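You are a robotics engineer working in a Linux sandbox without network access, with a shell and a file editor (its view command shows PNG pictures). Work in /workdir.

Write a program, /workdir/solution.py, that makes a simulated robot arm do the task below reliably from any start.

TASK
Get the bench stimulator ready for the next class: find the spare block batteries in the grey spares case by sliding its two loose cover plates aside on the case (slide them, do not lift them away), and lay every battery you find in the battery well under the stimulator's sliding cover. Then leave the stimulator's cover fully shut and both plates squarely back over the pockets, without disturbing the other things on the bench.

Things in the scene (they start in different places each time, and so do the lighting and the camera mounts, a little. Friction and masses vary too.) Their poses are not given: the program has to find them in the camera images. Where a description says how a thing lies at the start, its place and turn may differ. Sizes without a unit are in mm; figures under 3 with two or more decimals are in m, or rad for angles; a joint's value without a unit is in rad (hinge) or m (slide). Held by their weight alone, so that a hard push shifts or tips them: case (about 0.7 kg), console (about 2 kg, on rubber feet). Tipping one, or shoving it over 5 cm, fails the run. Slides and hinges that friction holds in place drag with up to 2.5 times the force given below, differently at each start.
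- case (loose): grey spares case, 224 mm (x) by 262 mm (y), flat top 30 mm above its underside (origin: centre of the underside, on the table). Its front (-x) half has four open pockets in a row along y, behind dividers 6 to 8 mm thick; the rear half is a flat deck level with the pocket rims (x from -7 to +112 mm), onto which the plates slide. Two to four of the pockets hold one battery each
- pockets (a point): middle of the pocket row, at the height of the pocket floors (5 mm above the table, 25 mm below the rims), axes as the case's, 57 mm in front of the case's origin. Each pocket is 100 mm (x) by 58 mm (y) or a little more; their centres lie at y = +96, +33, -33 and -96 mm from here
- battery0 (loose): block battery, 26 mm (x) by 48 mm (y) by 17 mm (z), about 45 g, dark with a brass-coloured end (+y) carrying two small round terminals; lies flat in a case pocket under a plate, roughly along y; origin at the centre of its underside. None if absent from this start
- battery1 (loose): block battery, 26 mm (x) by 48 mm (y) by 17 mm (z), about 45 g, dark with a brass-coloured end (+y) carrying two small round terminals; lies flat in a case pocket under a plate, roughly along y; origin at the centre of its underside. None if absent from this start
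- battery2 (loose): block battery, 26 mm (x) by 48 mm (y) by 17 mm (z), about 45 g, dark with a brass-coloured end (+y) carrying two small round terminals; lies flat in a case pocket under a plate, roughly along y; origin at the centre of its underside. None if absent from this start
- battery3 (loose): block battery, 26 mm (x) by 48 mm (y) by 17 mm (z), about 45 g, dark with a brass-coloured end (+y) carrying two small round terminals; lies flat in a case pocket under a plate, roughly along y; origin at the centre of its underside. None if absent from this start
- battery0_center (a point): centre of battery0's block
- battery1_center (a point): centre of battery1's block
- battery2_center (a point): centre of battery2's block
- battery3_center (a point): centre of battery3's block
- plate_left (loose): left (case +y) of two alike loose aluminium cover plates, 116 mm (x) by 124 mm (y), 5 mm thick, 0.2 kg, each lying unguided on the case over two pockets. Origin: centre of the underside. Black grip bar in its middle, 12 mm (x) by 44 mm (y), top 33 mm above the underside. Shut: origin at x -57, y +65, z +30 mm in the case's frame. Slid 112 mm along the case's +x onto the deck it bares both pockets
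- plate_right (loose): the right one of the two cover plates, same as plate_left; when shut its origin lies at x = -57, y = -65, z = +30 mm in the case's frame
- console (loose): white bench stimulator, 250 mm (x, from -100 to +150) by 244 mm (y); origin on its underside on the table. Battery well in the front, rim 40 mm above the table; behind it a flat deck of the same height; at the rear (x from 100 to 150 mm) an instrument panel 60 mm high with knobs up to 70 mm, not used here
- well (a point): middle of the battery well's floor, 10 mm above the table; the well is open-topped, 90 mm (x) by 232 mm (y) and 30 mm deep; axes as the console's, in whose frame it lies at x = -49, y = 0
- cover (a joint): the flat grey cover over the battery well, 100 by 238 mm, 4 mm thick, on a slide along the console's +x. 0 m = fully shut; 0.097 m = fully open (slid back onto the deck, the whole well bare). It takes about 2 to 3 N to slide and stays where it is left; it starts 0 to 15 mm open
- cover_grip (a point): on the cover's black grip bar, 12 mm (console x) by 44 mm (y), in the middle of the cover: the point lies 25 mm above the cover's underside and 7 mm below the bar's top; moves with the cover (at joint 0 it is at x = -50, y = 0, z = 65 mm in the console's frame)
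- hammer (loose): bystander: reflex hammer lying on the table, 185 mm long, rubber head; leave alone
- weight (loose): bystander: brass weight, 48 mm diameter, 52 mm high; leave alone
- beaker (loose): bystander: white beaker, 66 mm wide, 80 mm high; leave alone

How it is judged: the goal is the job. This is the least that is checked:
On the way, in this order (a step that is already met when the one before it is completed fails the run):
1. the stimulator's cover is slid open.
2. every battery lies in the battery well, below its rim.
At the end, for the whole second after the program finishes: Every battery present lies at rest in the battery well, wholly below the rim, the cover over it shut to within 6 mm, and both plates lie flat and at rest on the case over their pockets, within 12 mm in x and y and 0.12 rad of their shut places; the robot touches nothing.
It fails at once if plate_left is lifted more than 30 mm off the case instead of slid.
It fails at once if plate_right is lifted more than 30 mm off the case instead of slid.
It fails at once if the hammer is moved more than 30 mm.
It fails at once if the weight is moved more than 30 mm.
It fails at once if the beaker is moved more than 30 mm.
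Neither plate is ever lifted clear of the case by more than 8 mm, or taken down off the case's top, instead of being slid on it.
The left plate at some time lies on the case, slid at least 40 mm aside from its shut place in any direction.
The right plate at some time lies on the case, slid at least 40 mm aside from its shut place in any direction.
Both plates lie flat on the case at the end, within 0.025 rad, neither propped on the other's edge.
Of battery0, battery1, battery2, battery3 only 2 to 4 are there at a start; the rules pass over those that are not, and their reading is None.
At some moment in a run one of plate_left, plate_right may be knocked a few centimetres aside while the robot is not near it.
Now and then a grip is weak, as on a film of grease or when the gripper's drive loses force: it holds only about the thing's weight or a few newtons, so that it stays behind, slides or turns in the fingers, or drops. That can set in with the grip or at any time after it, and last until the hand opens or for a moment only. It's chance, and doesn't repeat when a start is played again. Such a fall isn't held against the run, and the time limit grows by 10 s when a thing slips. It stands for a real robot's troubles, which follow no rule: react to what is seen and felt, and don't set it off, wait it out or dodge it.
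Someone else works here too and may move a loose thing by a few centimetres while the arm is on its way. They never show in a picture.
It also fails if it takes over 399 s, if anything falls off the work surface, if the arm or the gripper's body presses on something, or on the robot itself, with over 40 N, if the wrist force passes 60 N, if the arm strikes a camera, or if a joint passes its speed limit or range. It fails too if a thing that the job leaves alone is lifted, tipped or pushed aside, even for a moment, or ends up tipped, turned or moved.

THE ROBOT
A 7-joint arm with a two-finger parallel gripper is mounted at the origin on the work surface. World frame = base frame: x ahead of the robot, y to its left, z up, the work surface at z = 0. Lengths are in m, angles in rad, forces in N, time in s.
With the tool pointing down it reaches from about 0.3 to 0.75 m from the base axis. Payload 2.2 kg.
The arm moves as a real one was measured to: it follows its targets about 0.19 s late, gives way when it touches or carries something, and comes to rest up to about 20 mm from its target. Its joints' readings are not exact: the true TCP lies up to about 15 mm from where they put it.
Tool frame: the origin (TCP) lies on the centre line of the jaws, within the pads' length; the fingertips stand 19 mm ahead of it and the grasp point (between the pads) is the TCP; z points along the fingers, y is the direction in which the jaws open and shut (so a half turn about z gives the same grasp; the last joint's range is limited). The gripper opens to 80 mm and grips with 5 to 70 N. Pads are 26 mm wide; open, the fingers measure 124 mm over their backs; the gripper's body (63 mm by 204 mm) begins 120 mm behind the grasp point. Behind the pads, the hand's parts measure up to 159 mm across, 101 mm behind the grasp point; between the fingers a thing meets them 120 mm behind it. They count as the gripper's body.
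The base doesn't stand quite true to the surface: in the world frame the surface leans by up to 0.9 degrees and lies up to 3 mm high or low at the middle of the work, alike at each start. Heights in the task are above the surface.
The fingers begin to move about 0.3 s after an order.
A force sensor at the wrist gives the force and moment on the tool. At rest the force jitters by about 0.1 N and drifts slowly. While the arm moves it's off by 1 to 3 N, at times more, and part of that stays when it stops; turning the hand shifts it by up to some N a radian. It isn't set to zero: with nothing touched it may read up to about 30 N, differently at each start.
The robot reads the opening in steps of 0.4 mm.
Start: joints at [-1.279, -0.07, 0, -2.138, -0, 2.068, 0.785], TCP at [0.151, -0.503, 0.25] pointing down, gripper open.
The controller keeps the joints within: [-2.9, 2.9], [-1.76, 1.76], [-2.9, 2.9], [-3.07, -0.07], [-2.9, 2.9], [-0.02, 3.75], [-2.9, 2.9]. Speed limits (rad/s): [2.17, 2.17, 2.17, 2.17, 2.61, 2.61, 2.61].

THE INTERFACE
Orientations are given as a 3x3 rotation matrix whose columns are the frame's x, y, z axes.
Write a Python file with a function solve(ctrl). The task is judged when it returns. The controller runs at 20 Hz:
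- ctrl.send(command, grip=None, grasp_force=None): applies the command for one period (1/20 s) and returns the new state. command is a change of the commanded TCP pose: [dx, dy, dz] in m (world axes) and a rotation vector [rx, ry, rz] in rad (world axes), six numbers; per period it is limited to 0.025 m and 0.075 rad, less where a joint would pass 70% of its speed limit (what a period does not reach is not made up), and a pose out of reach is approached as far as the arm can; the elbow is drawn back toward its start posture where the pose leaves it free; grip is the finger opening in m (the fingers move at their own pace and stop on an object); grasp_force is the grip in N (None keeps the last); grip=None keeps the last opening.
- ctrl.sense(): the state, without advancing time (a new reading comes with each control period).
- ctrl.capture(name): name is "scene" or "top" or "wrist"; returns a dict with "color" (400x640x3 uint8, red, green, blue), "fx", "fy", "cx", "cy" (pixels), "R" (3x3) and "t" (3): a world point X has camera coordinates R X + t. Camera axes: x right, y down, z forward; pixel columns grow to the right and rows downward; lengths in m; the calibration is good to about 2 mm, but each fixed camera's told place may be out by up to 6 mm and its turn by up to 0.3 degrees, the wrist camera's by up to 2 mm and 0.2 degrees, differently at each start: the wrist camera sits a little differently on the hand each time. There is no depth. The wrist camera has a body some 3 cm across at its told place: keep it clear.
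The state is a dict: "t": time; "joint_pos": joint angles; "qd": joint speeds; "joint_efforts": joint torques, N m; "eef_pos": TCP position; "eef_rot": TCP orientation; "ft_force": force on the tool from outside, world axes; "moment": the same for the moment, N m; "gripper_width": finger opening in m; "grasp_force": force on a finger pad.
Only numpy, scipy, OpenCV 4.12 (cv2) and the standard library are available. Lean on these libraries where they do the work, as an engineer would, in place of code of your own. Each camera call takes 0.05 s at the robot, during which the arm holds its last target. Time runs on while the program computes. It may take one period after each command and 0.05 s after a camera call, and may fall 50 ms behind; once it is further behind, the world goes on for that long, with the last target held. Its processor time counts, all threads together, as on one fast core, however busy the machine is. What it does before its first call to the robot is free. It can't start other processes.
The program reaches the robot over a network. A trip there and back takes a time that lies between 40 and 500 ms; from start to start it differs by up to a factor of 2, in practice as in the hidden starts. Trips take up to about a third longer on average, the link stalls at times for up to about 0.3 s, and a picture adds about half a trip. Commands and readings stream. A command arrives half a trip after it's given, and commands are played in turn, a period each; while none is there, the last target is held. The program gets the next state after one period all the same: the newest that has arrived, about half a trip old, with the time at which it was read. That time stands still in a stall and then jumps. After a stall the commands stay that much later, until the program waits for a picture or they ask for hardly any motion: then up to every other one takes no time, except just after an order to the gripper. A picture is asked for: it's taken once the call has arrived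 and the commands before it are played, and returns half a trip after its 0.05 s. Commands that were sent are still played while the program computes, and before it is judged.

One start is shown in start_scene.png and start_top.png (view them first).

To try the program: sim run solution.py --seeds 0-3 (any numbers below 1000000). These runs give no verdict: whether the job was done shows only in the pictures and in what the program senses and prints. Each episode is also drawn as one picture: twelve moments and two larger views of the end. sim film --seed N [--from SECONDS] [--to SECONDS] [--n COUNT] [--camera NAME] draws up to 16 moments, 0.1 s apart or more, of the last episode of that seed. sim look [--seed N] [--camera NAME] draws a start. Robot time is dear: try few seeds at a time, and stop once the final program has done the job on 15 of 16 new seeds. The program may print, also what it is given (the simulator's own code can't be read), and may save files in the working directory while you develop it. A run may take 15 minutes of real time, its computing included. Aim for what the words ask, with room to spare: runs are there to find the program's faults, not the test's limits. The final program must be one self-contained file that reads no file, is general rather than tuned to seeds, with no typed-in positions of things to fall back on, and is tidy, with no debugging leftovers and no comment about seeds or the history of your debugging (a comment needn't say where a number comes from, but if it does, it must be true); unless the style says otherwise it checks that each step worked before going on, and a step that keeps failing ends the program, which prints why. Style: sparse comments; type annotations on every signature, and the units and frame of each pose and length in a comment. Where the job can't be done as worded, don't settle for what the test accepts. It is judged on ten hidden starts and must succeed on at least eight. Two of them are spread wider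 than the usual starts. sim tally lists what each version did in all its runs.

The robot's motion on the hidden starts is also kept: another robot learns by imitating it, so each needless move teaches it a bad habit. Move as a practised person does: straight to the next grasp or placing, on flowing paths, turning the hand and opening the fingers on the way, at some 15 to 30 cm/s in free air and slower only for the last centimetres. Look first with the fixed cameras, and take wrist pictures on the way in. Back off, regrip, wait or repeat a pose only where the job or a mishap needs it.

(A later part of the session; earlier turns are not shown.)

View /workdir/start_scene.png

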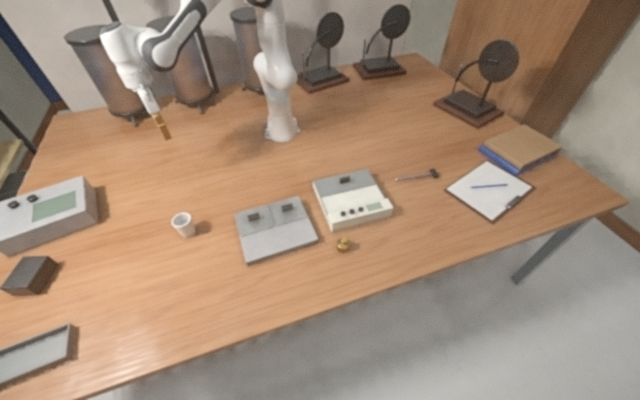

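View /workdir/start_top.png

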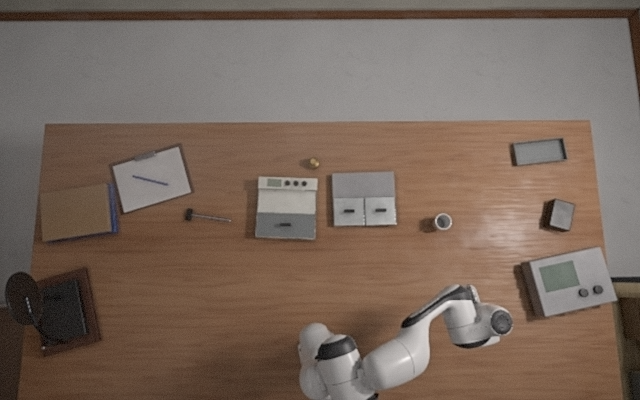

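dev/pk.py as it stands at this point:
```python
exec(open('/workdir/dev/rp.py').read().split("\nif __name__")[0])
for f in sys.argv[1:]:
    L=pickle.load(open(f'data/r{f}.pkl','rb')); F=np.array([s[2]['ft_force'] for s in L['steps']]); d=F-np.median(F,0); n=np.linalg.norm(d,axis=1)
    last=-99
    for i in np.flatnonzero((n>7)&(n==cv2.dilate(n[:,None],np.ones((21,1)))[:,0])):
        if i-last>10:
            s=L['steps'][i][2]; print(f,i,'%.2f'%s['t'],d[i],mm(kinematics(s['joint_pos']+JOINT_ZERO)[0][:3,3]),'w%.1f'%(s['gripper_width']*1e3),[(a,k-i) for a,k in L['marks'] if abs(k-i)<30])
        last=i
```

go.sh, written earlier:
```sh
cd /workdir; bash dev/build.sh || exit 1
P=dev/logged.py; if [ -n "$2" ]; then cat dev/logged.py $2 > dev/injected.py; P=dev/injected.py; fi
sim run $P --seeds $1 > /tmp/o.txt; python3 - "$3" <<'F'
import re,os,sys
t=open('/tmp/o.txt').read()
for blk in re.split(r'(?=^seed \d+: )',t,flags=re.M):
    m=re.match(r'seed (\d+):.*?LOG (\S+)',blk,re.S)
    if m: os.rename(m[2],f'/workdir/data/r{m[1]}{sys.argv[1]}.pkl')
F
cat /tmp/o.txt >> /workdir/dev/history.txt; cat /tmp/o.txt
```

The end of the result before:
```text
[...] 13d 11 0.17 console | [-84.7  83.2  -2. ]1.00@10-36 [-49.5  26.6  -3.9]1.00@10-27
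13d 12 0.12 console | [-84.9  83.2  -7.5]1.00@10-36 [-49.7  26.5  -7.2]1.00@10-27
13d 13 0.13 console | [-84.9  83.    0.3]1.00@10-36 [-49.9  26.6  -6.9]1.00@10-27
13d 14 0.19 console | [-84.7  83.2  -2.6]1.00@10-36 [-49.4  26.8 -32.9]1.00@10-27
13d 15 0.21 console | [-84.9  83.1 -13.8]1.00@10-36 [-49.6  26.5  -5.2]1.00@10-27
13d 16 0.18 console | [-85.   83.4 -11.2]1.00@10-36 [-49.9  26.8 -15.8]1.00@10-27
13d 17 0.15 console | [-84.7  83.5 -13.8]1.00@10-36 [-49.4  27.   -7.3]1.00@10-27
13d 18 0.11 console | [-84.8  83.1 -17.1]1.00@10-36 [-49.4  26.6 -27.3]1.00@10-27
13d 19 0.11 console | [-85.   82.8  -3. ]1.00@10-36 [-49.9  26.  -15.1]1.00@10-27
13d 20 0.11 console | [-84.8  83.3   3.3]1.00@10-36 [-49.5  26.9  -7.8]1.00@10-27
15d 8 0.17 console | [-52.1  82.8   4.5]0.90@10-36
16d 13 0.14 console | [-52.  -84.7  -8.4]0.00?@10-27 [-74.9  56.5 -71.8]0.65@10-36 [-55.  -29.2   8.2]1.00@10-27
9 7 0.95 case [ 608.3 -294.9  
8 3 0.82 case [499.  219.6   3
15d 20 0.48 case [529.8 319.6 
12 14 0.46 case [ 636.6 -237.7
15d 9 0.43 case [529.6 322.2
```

```bash
cd /workdir && bash dev/go.sh 12,15 | cut -c1-230; python3 dev/pk.py 12 15
```

```text
seed 12: ran (96.76 s, 0.72 s of it while the program computed)
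  peaks (forces smoothed over 0.04 s; joint_speed as a share of its limit): {'wrist_N': 5.96, 'joint_speed': 0.56}; upsets: ['plate_left knocked at 16.4 s']
  printed:
      4.7 look0 console [583.5 348.8   5.7][   9.6    0.6 -116.9]1.00 [-38.   0.   0.]0.91 |  
    6.7 grasp err[ 1.8  1.6 -2.2] w10.6 F[ 3.1 11.  -2.3] True
    8.4 release err[-3.7  0.3  0.4] w10.6 F[-2.1 12.2 -1.3] 
      11.3 look1 case [ 639.1 -237.8   -0.9][   9.7    0.5 -101.5]1.00 [-54.1  63.3 -10.6]0.97 [-57.9 -65.7   9.4]0.98 |  
    13.3 grasp err[ 1.1 -0.4  0.1] w10.3 F[ 3.3 13.1 -3.7] True
    14.9 release err[-1.9  1.5  3.3] w10.3 F[ 3.1 12.6 -1.5] 
      16.7 look2 case [ 639.  -238.5   -0.9][   9.7    0.5 -101.3]0.62 [49. 65.  0.]0.97? [-58.6 -66.2  -1.3]0.98 | [ -49.2   34.6 -169.5]0.92@5-22  
    18.6 grasp err[ 0.7 -1.3  0.1] w11.0 F[ 4.8 12.3 -2.5] True
    20.3 release err[-1.6  1.   3.3] w10.3 F[ 4.  12.9 -1. ] 
      21.9 look3 case [ 637.5 -238.2   -0.8][   9.7    0.5 -101.1]0.72 [49. 65.  0.]0.97? [ 49. -65.   0.]0.98? | [ -48.4   33.4 -162.4]1.00@5-22 [-49.   94.8  69.3]1.00@5-22 [-48.6 -33.5 -41.6]1.00@5-22 [-62.8 -96.1 119.1]1.00@5-
      23.1 look4 case [ 637.4 -237.3   -0.7][   9.7    0.5 -101.1]1.00 [183.2  78.8  -5.9]1.00 [ 49.2 -65.1  -1.9]0.89 | [-62.8 -96.1 119.1]1.00?@5-22 [-48.5  95.1  79.1]1.00@5-22 [ -48.    33.7 -162.3]1.00@5-22 [-48.  -33.6 -37.2
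      24.6 look5 case [ 637.8 -237.1   -0.7][   9.7    0.5 -101.1]0.68 [183.4  78.5  -5.9]1.00 [ 49.6 -66.1   0.3]1.00 | [-62.8 -96.1 119.1]1.00?@5-22 [-48.  -33.6 -37.2]1.00?@5-22 [-49.4  94.5  25.9]0.96@5-22 [ -49.1   33.1 -209.
    27.6 grasp err[ 0.5 -0.8 -1.4] w41.8 lean0.25 F[ 3.6 12.4 -3. ] True
    32.0 release err[ 7.1 -3.1  1. ] w41.8 lean0.25 F[ 3.  12.4 -0.3] 
      34.3 look6 case [ 637.1 -237.7   -0.6][   9.7    0.5 -100.9]0.76 [56.9 62.4 -5.9]0.95 [ 49.6 -66.1   0.3]1.00? | [-62.8 -96.1 119.1]1.00?@5-22 [-48.1  94.9  70.3]1.00@5-22 [ -47.4   33.2 -124.7]1.00@5-22 [-48.  -34.3 -36.6]1
    36.6 grasp err[-0.5 -0.3 -0.3] w24.1 F[ 3.5 12.6 -0.5] True
      40.0 look7 console [584.1 349.6   5.8][   9.6    0.5 -117.1]1.00 [47.  0.  0.]0.91? |  
    41.6 release err[ 1.5  0.8 -0.1] w24.1 F[ 3.5 12.3 -1.1] 
      45.1 look8 case [ 637.2 -237.3   -0.6][   9.7    0.5 -101.1]0.98 [57.9 62.5 -3.3]1.00 [ 49.6 -66.1   0.3]1.00? | [ -47.1   33.7 -165.2]1.00@5-22 [-47.1 -33.6  -9.2]1.00@5-22 [-61.2 -96.5  72.9]1.00@5-22  
    47.1 grasp err[-0.2  0.2  0.3] w24.4 F[ 3.7 12.8 -2.7] True
      50.5 look9 console [583.9 349.    5.8][   9.6    0.5 -117.7]0.99 [48.6  0.   0. ]1.00 | [-47.8  85.3   1.5]1.00@10-27  
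    52.1 release err[ 0.8  0.9 -0.5] w23.7 F[ 4.  12.7 -3.3] 
      55.6 look10 case [ 637.5 -238.1   -0.6][   9.6    0.5 -100.8]0.88 [57.7 63.4 -3.1]1.00 [ 49.6 -66.1   0.3]1.00? | [-47.5 -31.9 -31. ]1.00@5-22 [-61.5 -95.2 103.9]1.00@5-22  
    57.6 grasp err[-0.4  0.3 -0.2] w24.4 F[ 3.6 12.8 -2.2] True
      61.0 look11 console [583.8 349.    5.8][   9.6    0.6 -117.7]1.00 [48.8  0.   0. ]1.00 | [-47.8  85.3   1.5]1.00?@10-27 [-48.6  28.1   8.4]1.00@10-27  
    62.7 release err[ 0.3  0.4 -0.6] w24.1 F[ 3.9 12.7 -3.7] 
      66.2 look12 case [ 637.7 -239.    -0.5][   9.6    0.5 -100.5]1.00 [57.7 63.4 -3.1]1.00? [ 50.3 -63.7   2.2]1.00 | [-61.7 -94.1 101.9]1.00@5-22  
    68.2 grasp err[-0.8  0.4 -0.5] w24.1 F[ 3.8 12.8 -2.3] True
      71.8 look13 console [583.7 348.8   5.8][   9.6    0.6 -117.9]1.00 [48.5  0.   0. ]1.00 | [-47.8  85.3   1.5]1.00?@10-27 [-48.6  28.1   8.4]1.00?@10-27 [-49.3 -29.4   1.8]1.00@10-27  
    73.4 release err[ 0.   0.1 -0.2] w24.1 F[ 3.8 12.7 -3.7] 
      74.8 look14 console [584.  349.3   5.8][   9.6    0.6 -117.5]1.00 [48.7  0.   0. ]1.00 | [-47.8  85.3   1.5]1.00?@10-27 [-48.6  28.1   8.4]1.00?@10-27 [-49.1 -29.1  11.5]1.00@10-27 [-49.7 -84.6  -0.9]1.00@10-27  
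    77.3 grasp err[-1.7 -0.9 -0.7] w10.3 F[ 4.  13.  -3.2] True
    79.6 release err[ 6.5 -0.5 -0.3] w10.3 F[ 9.  11.3 -4.7] 
      82.8 look15 case [ 637.  -237.2   -0.4][   9.6    0.5 -100.2]0.95 [57.9 62.8 -1.3]0.96 [ 51.  -61.7  -4.9]0.90 |  
    84.7 grasp err[ 1.7 -0.6 -2. ] w10.6 F[ 3.6 12.5 -4. ] True
    87.2 release err[ 6.4 -2.2  2.4] w10.6 F[ 4.5 12.4 -2.6] 
      88.9 look16 case [ 637.4 -238.1   -0.3][   9.6    0.5 -100.5]1.00 [-55.8  65.9  -1.2]0.89 [ 50.2 -64.1   1.1]0.90 |  
    90.9 grasp err[ 1.2 -2.2 -0.9] w10.3 F[ 3.6 12.6 -3.5] True
    93.3 release err[ 5.3 -4.7  2.4] w10.3 F[ 4.4 12.5 -2.1] 
      94.8 look17 case [ 637.3 -239.1   -0.3][   9.6    0.5 -100.3]1.00 [-56.7  66.2  -0.5]1.00 [-56.5 -65.1  -0.8]0.99 |  
    Done: the batteries are in the well, the cover and both plates are shut.
    LOG /workdir/data/run_15277_1799222780.pkl
seed 15: ran (107.66 s, 2.59 s of it while the program computed)
  peaks (forces smoothed over 0.04 s; joint_speed as a share of its limit): {'wrist_N': 16.28, 'joint_speed': 0.55}; upsets: ['plate_right knocked at 34.1 s']
  printed:
      3.5 look0 console [ 507.8 -181.1    0.3][  9.5   0.3 -35.3]0.93 [-43.8   0.    0. ]0.87 |  
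    5.5 grasp err[ 0.7 -1.   1. ] w10.3 F[-1.7 -2.3  3.6] True
    7.4 release err[-5.7 -1.   0.3] w10.3 F[-7.1 -2.4  5.1] 
      10.2 look1 case [529.6 322.    4.7][   9.7    0.6 -138.9]1.00 [-57.  65.   0.]0.00? [-52.9 -64.6   0.5]0.96 |  
    12.3 grasp err[1.7 0.3 2.6] w10.3 F[-2.8 -2.5  5.9] True
    13.9 release err[ 0.  -0.5  3. ] w10.3 F[-3.1 -2.3  5.3] 
      15.5 look2 case [530.2 323.    4.7][   9.7    0.6 -138.8]0.96 [-53.1  67.3   4.7]0.87 [ 49. -65.   0.]0.96? | [ -52.4  -34.2 -107.8]0.96@5-22 [ -52.7  -97.4 -196.7]0.95@5-22  
    17.4 grasp err[ 1.5  1.5 -0.1] w11.0 F[-3.6 -2.7  4.3] True
    19.0 release err[ 0.4 -0.8  3.2] w10.3 F[-3.3 -2.6  5.6] 
      20.5 look3 case [530.  321.7   4.7][   9.7    0.6 -138.8]0.77 [46.4 62.5 -4.2]1.00 [ 45.1 -62.2   6. ]0.91 | [-52.8 -35.6 -95.8]0.79@5-22 [ -53.2  -98.6 -192.1]1.00@5-22 [-62.3  95.1 -30.8]0.88@5-22 [-49.   32.6 116.7]0.96@5
    22.6 grasp err[0.6 1.  0.6] w23.7 F[-2.6 -2.5  4.8] True
      25.6 look4 console [ 507.4 -187.3    0.2][  9.5   0.3 -47.2]0.52 [47.  0.  0.]0.87? |  
    27.2 release err[-2.3  0.9  0.9] w23.7 F[-2.4 -2.3  4.5] 
      29.6 look5 case [529.8 322.1   4.8][   9.7    0.6 -138.8]1.00 [46.4 62.5 -4.2]1.00? [ 46.7 -65.6  -7.3]0.99 | [-49.   32.6 116.7]0.96?@5-22 [ -51.3  -33.  -100.5]0.96@5-22 [ -50.9  -95.  -127.3]1.00@5-22  
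    31.6 grasp err[-0.1 -0.6  1.5] w23.7 F[-2.6 -2.1  5.3] True
      34.1 look6 console [ 507.8 -187.4    0.3][  9.5   0.3 -47. ]0.56 [47.2  0.   0. ]0.97 | [-53.   83.    6.9]0.96@10-27  
    35.9 release err[-2.1  0.8  0.2] w23.7 F[-2.4 -2.1  4.2] 
      38.8 look7 case [529.6 322.1   4.8][   9.7    0.6 -139. ]0.81 [47.1 64.1  1. ]0.95 [ 46.7 -65.6  -7.3]0.99? | [-48.6  35.1 102.4]1.00@5-22 [-51.  -30.2 -84.9]0.92@5-22 LOST 
      40.1 look8 case [529.7 320.8   4.9][   9.7    0.6 -139. ]0.76 [47.1 64.1  1. ]0.95? [183.9 -90.8  10.8]0.96 | [-48.6  35.1 102.4]1.00?@5-22 [ -50.3  -34.  -105.3]0.96@5-22  FALLEN
      41.6 look9 case [529.8 321.5   4.8][   9.7    0.6 -138.8]0.64 [47.1 64.1  1. ]0.95? [184.5 -90.3  13.8]0.98 | [-48.6  35.1 102.4]1.00?@5-22 [ -50.3  -34.  -105.3]0.96?@5-22  FALLEN
    44.6 grasp err[-1.6  0.  -3.9] w41.8 F[-2.6 -1.7  5.4] True
    48.6 release err[ 2.   1.6 -0.9] w0.4 F[-2.4 -2.4  4.6] 
      50.8 look10 case [530.1 320.9   4.9][   9.7    0.6 -138.9]0.89 [47.6 63.9 -8.5]1.00 [ 49. -65.   0.]0.98? | [-48.7  35.3 106.5]1.00@5-22 [-51.4 -32.4 -85. ]1.00@5-22  
    52.8 grasp err[ 0.9 -1.3  1. ] w23.4 F[-2.6 -2.   4.5] True
      54.7 look11 case [529.2 320.7   5. ][   9.7    0.6 -139. ]0.57 [48.3 65.3  3.5]0.98 [ 49. -65.   0.]0.98? | [-48.3  35.7 116.6]1.00@5-22 [-52.  -32.4 -56.7]0.96@5-22 LOST 
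      55.8 look12 case [530.1 319.8   5. ][   9.7    0.6 -138.8]0.71 [48.3 65.3  3.5]0.98? [184.2 -97.5   8.2]0.98 | [-48.3  35.7 116.6]1.00?@5-22 [-50.1 -33.4 -78.5]1.00@5-22  FALLEN
      57.3 look13 case [530.2 321.1   5. ][   9.7    0.6 -138.7]0.66 [48.3 65.3  3.5]0.98? [184.3 -97.8  10.2]0.90 | [-48.3  35.7 116.6]1.00?@5-22 [-50.1 -33.4 -78.5]1.00?@5-22  FALLEN
    60.3 grasp err[-1.5  0.  -2.8] w41.8 F[-2.2 -1.6  5. ] True
    64.6 release err[4.1 2.7 1.5] w41.4 F[-3.1 -2.5  8.3] 
      66.8 look14 case [530.1 320.8   5. ][   9.7    0.6 -139. ]0.98 [47.5 63.8 -8.1]1.00 [ 49. -65.   0.]0.90? | [-48.6  35.3 101.2]1.00@5-22 [-52.6 -29.3 -36.7]0.96@5-22  
    68.8 grasp err[ 0.5 -0.9  0.9] w23.7 F[-2.6 -2.4  4.8] True
      71.8 look15 console [ 507.4 -187.2    0.3][  9.5   0.3 -47. ]0.92 [47.2  0.   0. ]0.97 | [-52.9  85.1   6.3]0.96@10-27 [-52.3  27.3   8.4]0.88@10-27  
    73.4 release err[-2.7  1.3  0.2] w23.7 F[-2.4 -2.1  4.6] 
      76.7 look16 case [529.5 321.1   5. ][   9.7    0.6 -138.9]0.60 [47.1 67.8 -1.6]1.00 [ 49. -65.   0.]0.90? | [-48.6  38.1 129.6]0.88@5-22  
    78.7 grasp err[0.8 0.1 0. ] w23.7 F[-2.3 -2.8  7. ] True
      82.1 look17 console [ 507.5 -187.5    0.3][  9.5   0.3 -47.2]0.92 [47.3  0.   0. ]0.97 | [-52.9  85.1   6.3]0.96?@10-27 [-52.2  27.1   2.3]0.92@10-27 [-53.  -29.9  -4. ]0.83@10-27  
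    83.7 release err[-2.2  1.1  0.2] w23.7 F[-3.  -2.   5.8] 
      84.9 look18 console [ 507.2 -186.2    0.3][  9.5   0.3 -47. ]0.74 [47.3  0.   0. ]0.97? | [-52.9  85.1   6.3]0.96?@10-27 [-52.2  27.1   2.3]0.92?@10-27 [-52.6 -30.8  -7.1]1.00@10-27 [-51.9 -89.2  -2.6]1.00@10-27  
      86.2 look19 console [ 507.2 -186.2    0.3][  9.5   0.3 -47. ]0.34? [47.3  0.   0. ]0.97? | [-51.9 -89.2  -2.6]1.00?@10-27 [-50.3  88.3  19.1]0.75@10-27 [-51.9  27.6 -61.4]1.00@10-27 [-52.3 -28.5 -56.1]1.00@10-27  
      87.2 look20 console [ 507.3 -185.9    0.4][  9.5   0.3 -47. ]0.93 [47.7  0.   0. ]0.87 | [-50.3  88.3  19.1]0.75?@10-27 [-52.1  25.2  23.1]0.96@10-27 [-53.6 -33.9 -24.9]0.96@10-27 [ -53.6  -58.4 3185.3]0.00@27-44  
    89.5 grasp err[-1.1  0.2  0.9] w20.5 F[-2.6 -2.2  4.8] True
      90.8 look21 console [ 507.1 -186.4    0.4][  9.5   0.3 -47.4]0.80 [48.8  0.   0. ]0.84 | [-50.3  88.3  19.1]0.75?@10-27 [-51.7  25.9   8.7]1.00@10-27  
      94.9 look22 console [ 506.6 -186.5    0.4][  9.5   0.3 -47.5]0.52 [49.1  0.   0. ]0.85 | [-50.3  88.3  19.1]0.75?@10-27 [-51.   47.1 -21.1]0.00@27-44  
      98.9 look23 console [ 506.6 -186.5    0.4][  9.5   0.3 -47.7]0.50 [49.2  0.   0. ]0.83 | [-50.3  88.3  19.1]0.75?@10-27 [-51.   47.  -23.6]1.00@10-27  
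    102.0 release err[ 2.3  0.6 16.2] w19.8 F[-4.2 -1.5 13.2] 
      103.7 look24 console [ 507.1 -185.7    0.5][  9.5   0.3 -47.8]0.96 [48.2  0.   0. ]0.85 | [-50.3  88.3  19.1]0.75?@10-27 [-51.4  45.5 -28.1]0.96@10-27 [-47.5  -6.1 -59.1]0.92@10-27 [-48.5 -59.4  13.9]1.00@10-27  
    106.1 grasp err[-1.5 -0.1  1.1] w23.4 F[-2.4 -2.   4.7] True
    Stopped: no room left in the well
    LOG /workdir/data/run_15278_1799222838.pkl
seed 12 drawn, picture: /workdir/pics/film_46_12.png
seed 15 drawn, picture: /workdir/pics/film_46_15.png
2 run
15 1133 64.33 [-0.7 -1.2  7.9] [572.  251.7  63. ] w41.4 [('release', np.int64(7))]
15 1615 92.12 [-4.4  2.6 19.7] [ 457.3 -209.6   41. ] w19.1 []
15 1638 93.31 [-1.5  0.8  8.5] [ 459.8 -210.8   41.3] w19.8 []
15 1686 96.12 [-6.1  2.9 24.6] [ 455.8 -210.    40.5] w19.5 []
15 1722 97.92 [-1.6  0.9  9. ] [ 458.8 -211.4   41.3] w19.8 []
15 1760 100.16 [-3.9  1.1 17. ] [ 456.  -210.4   40.6] w19.8 []
15 1775 100.92 [-1.8  1.   8.7] [ 458.6 -211.6   41.3] w19.8 [('release', np.int64(23))]
15 1793 101.83 [-1.8  0.9  8.8] [ 458.6 -211.6   41.3] w19.8 [('release', np.int64(5))]
```

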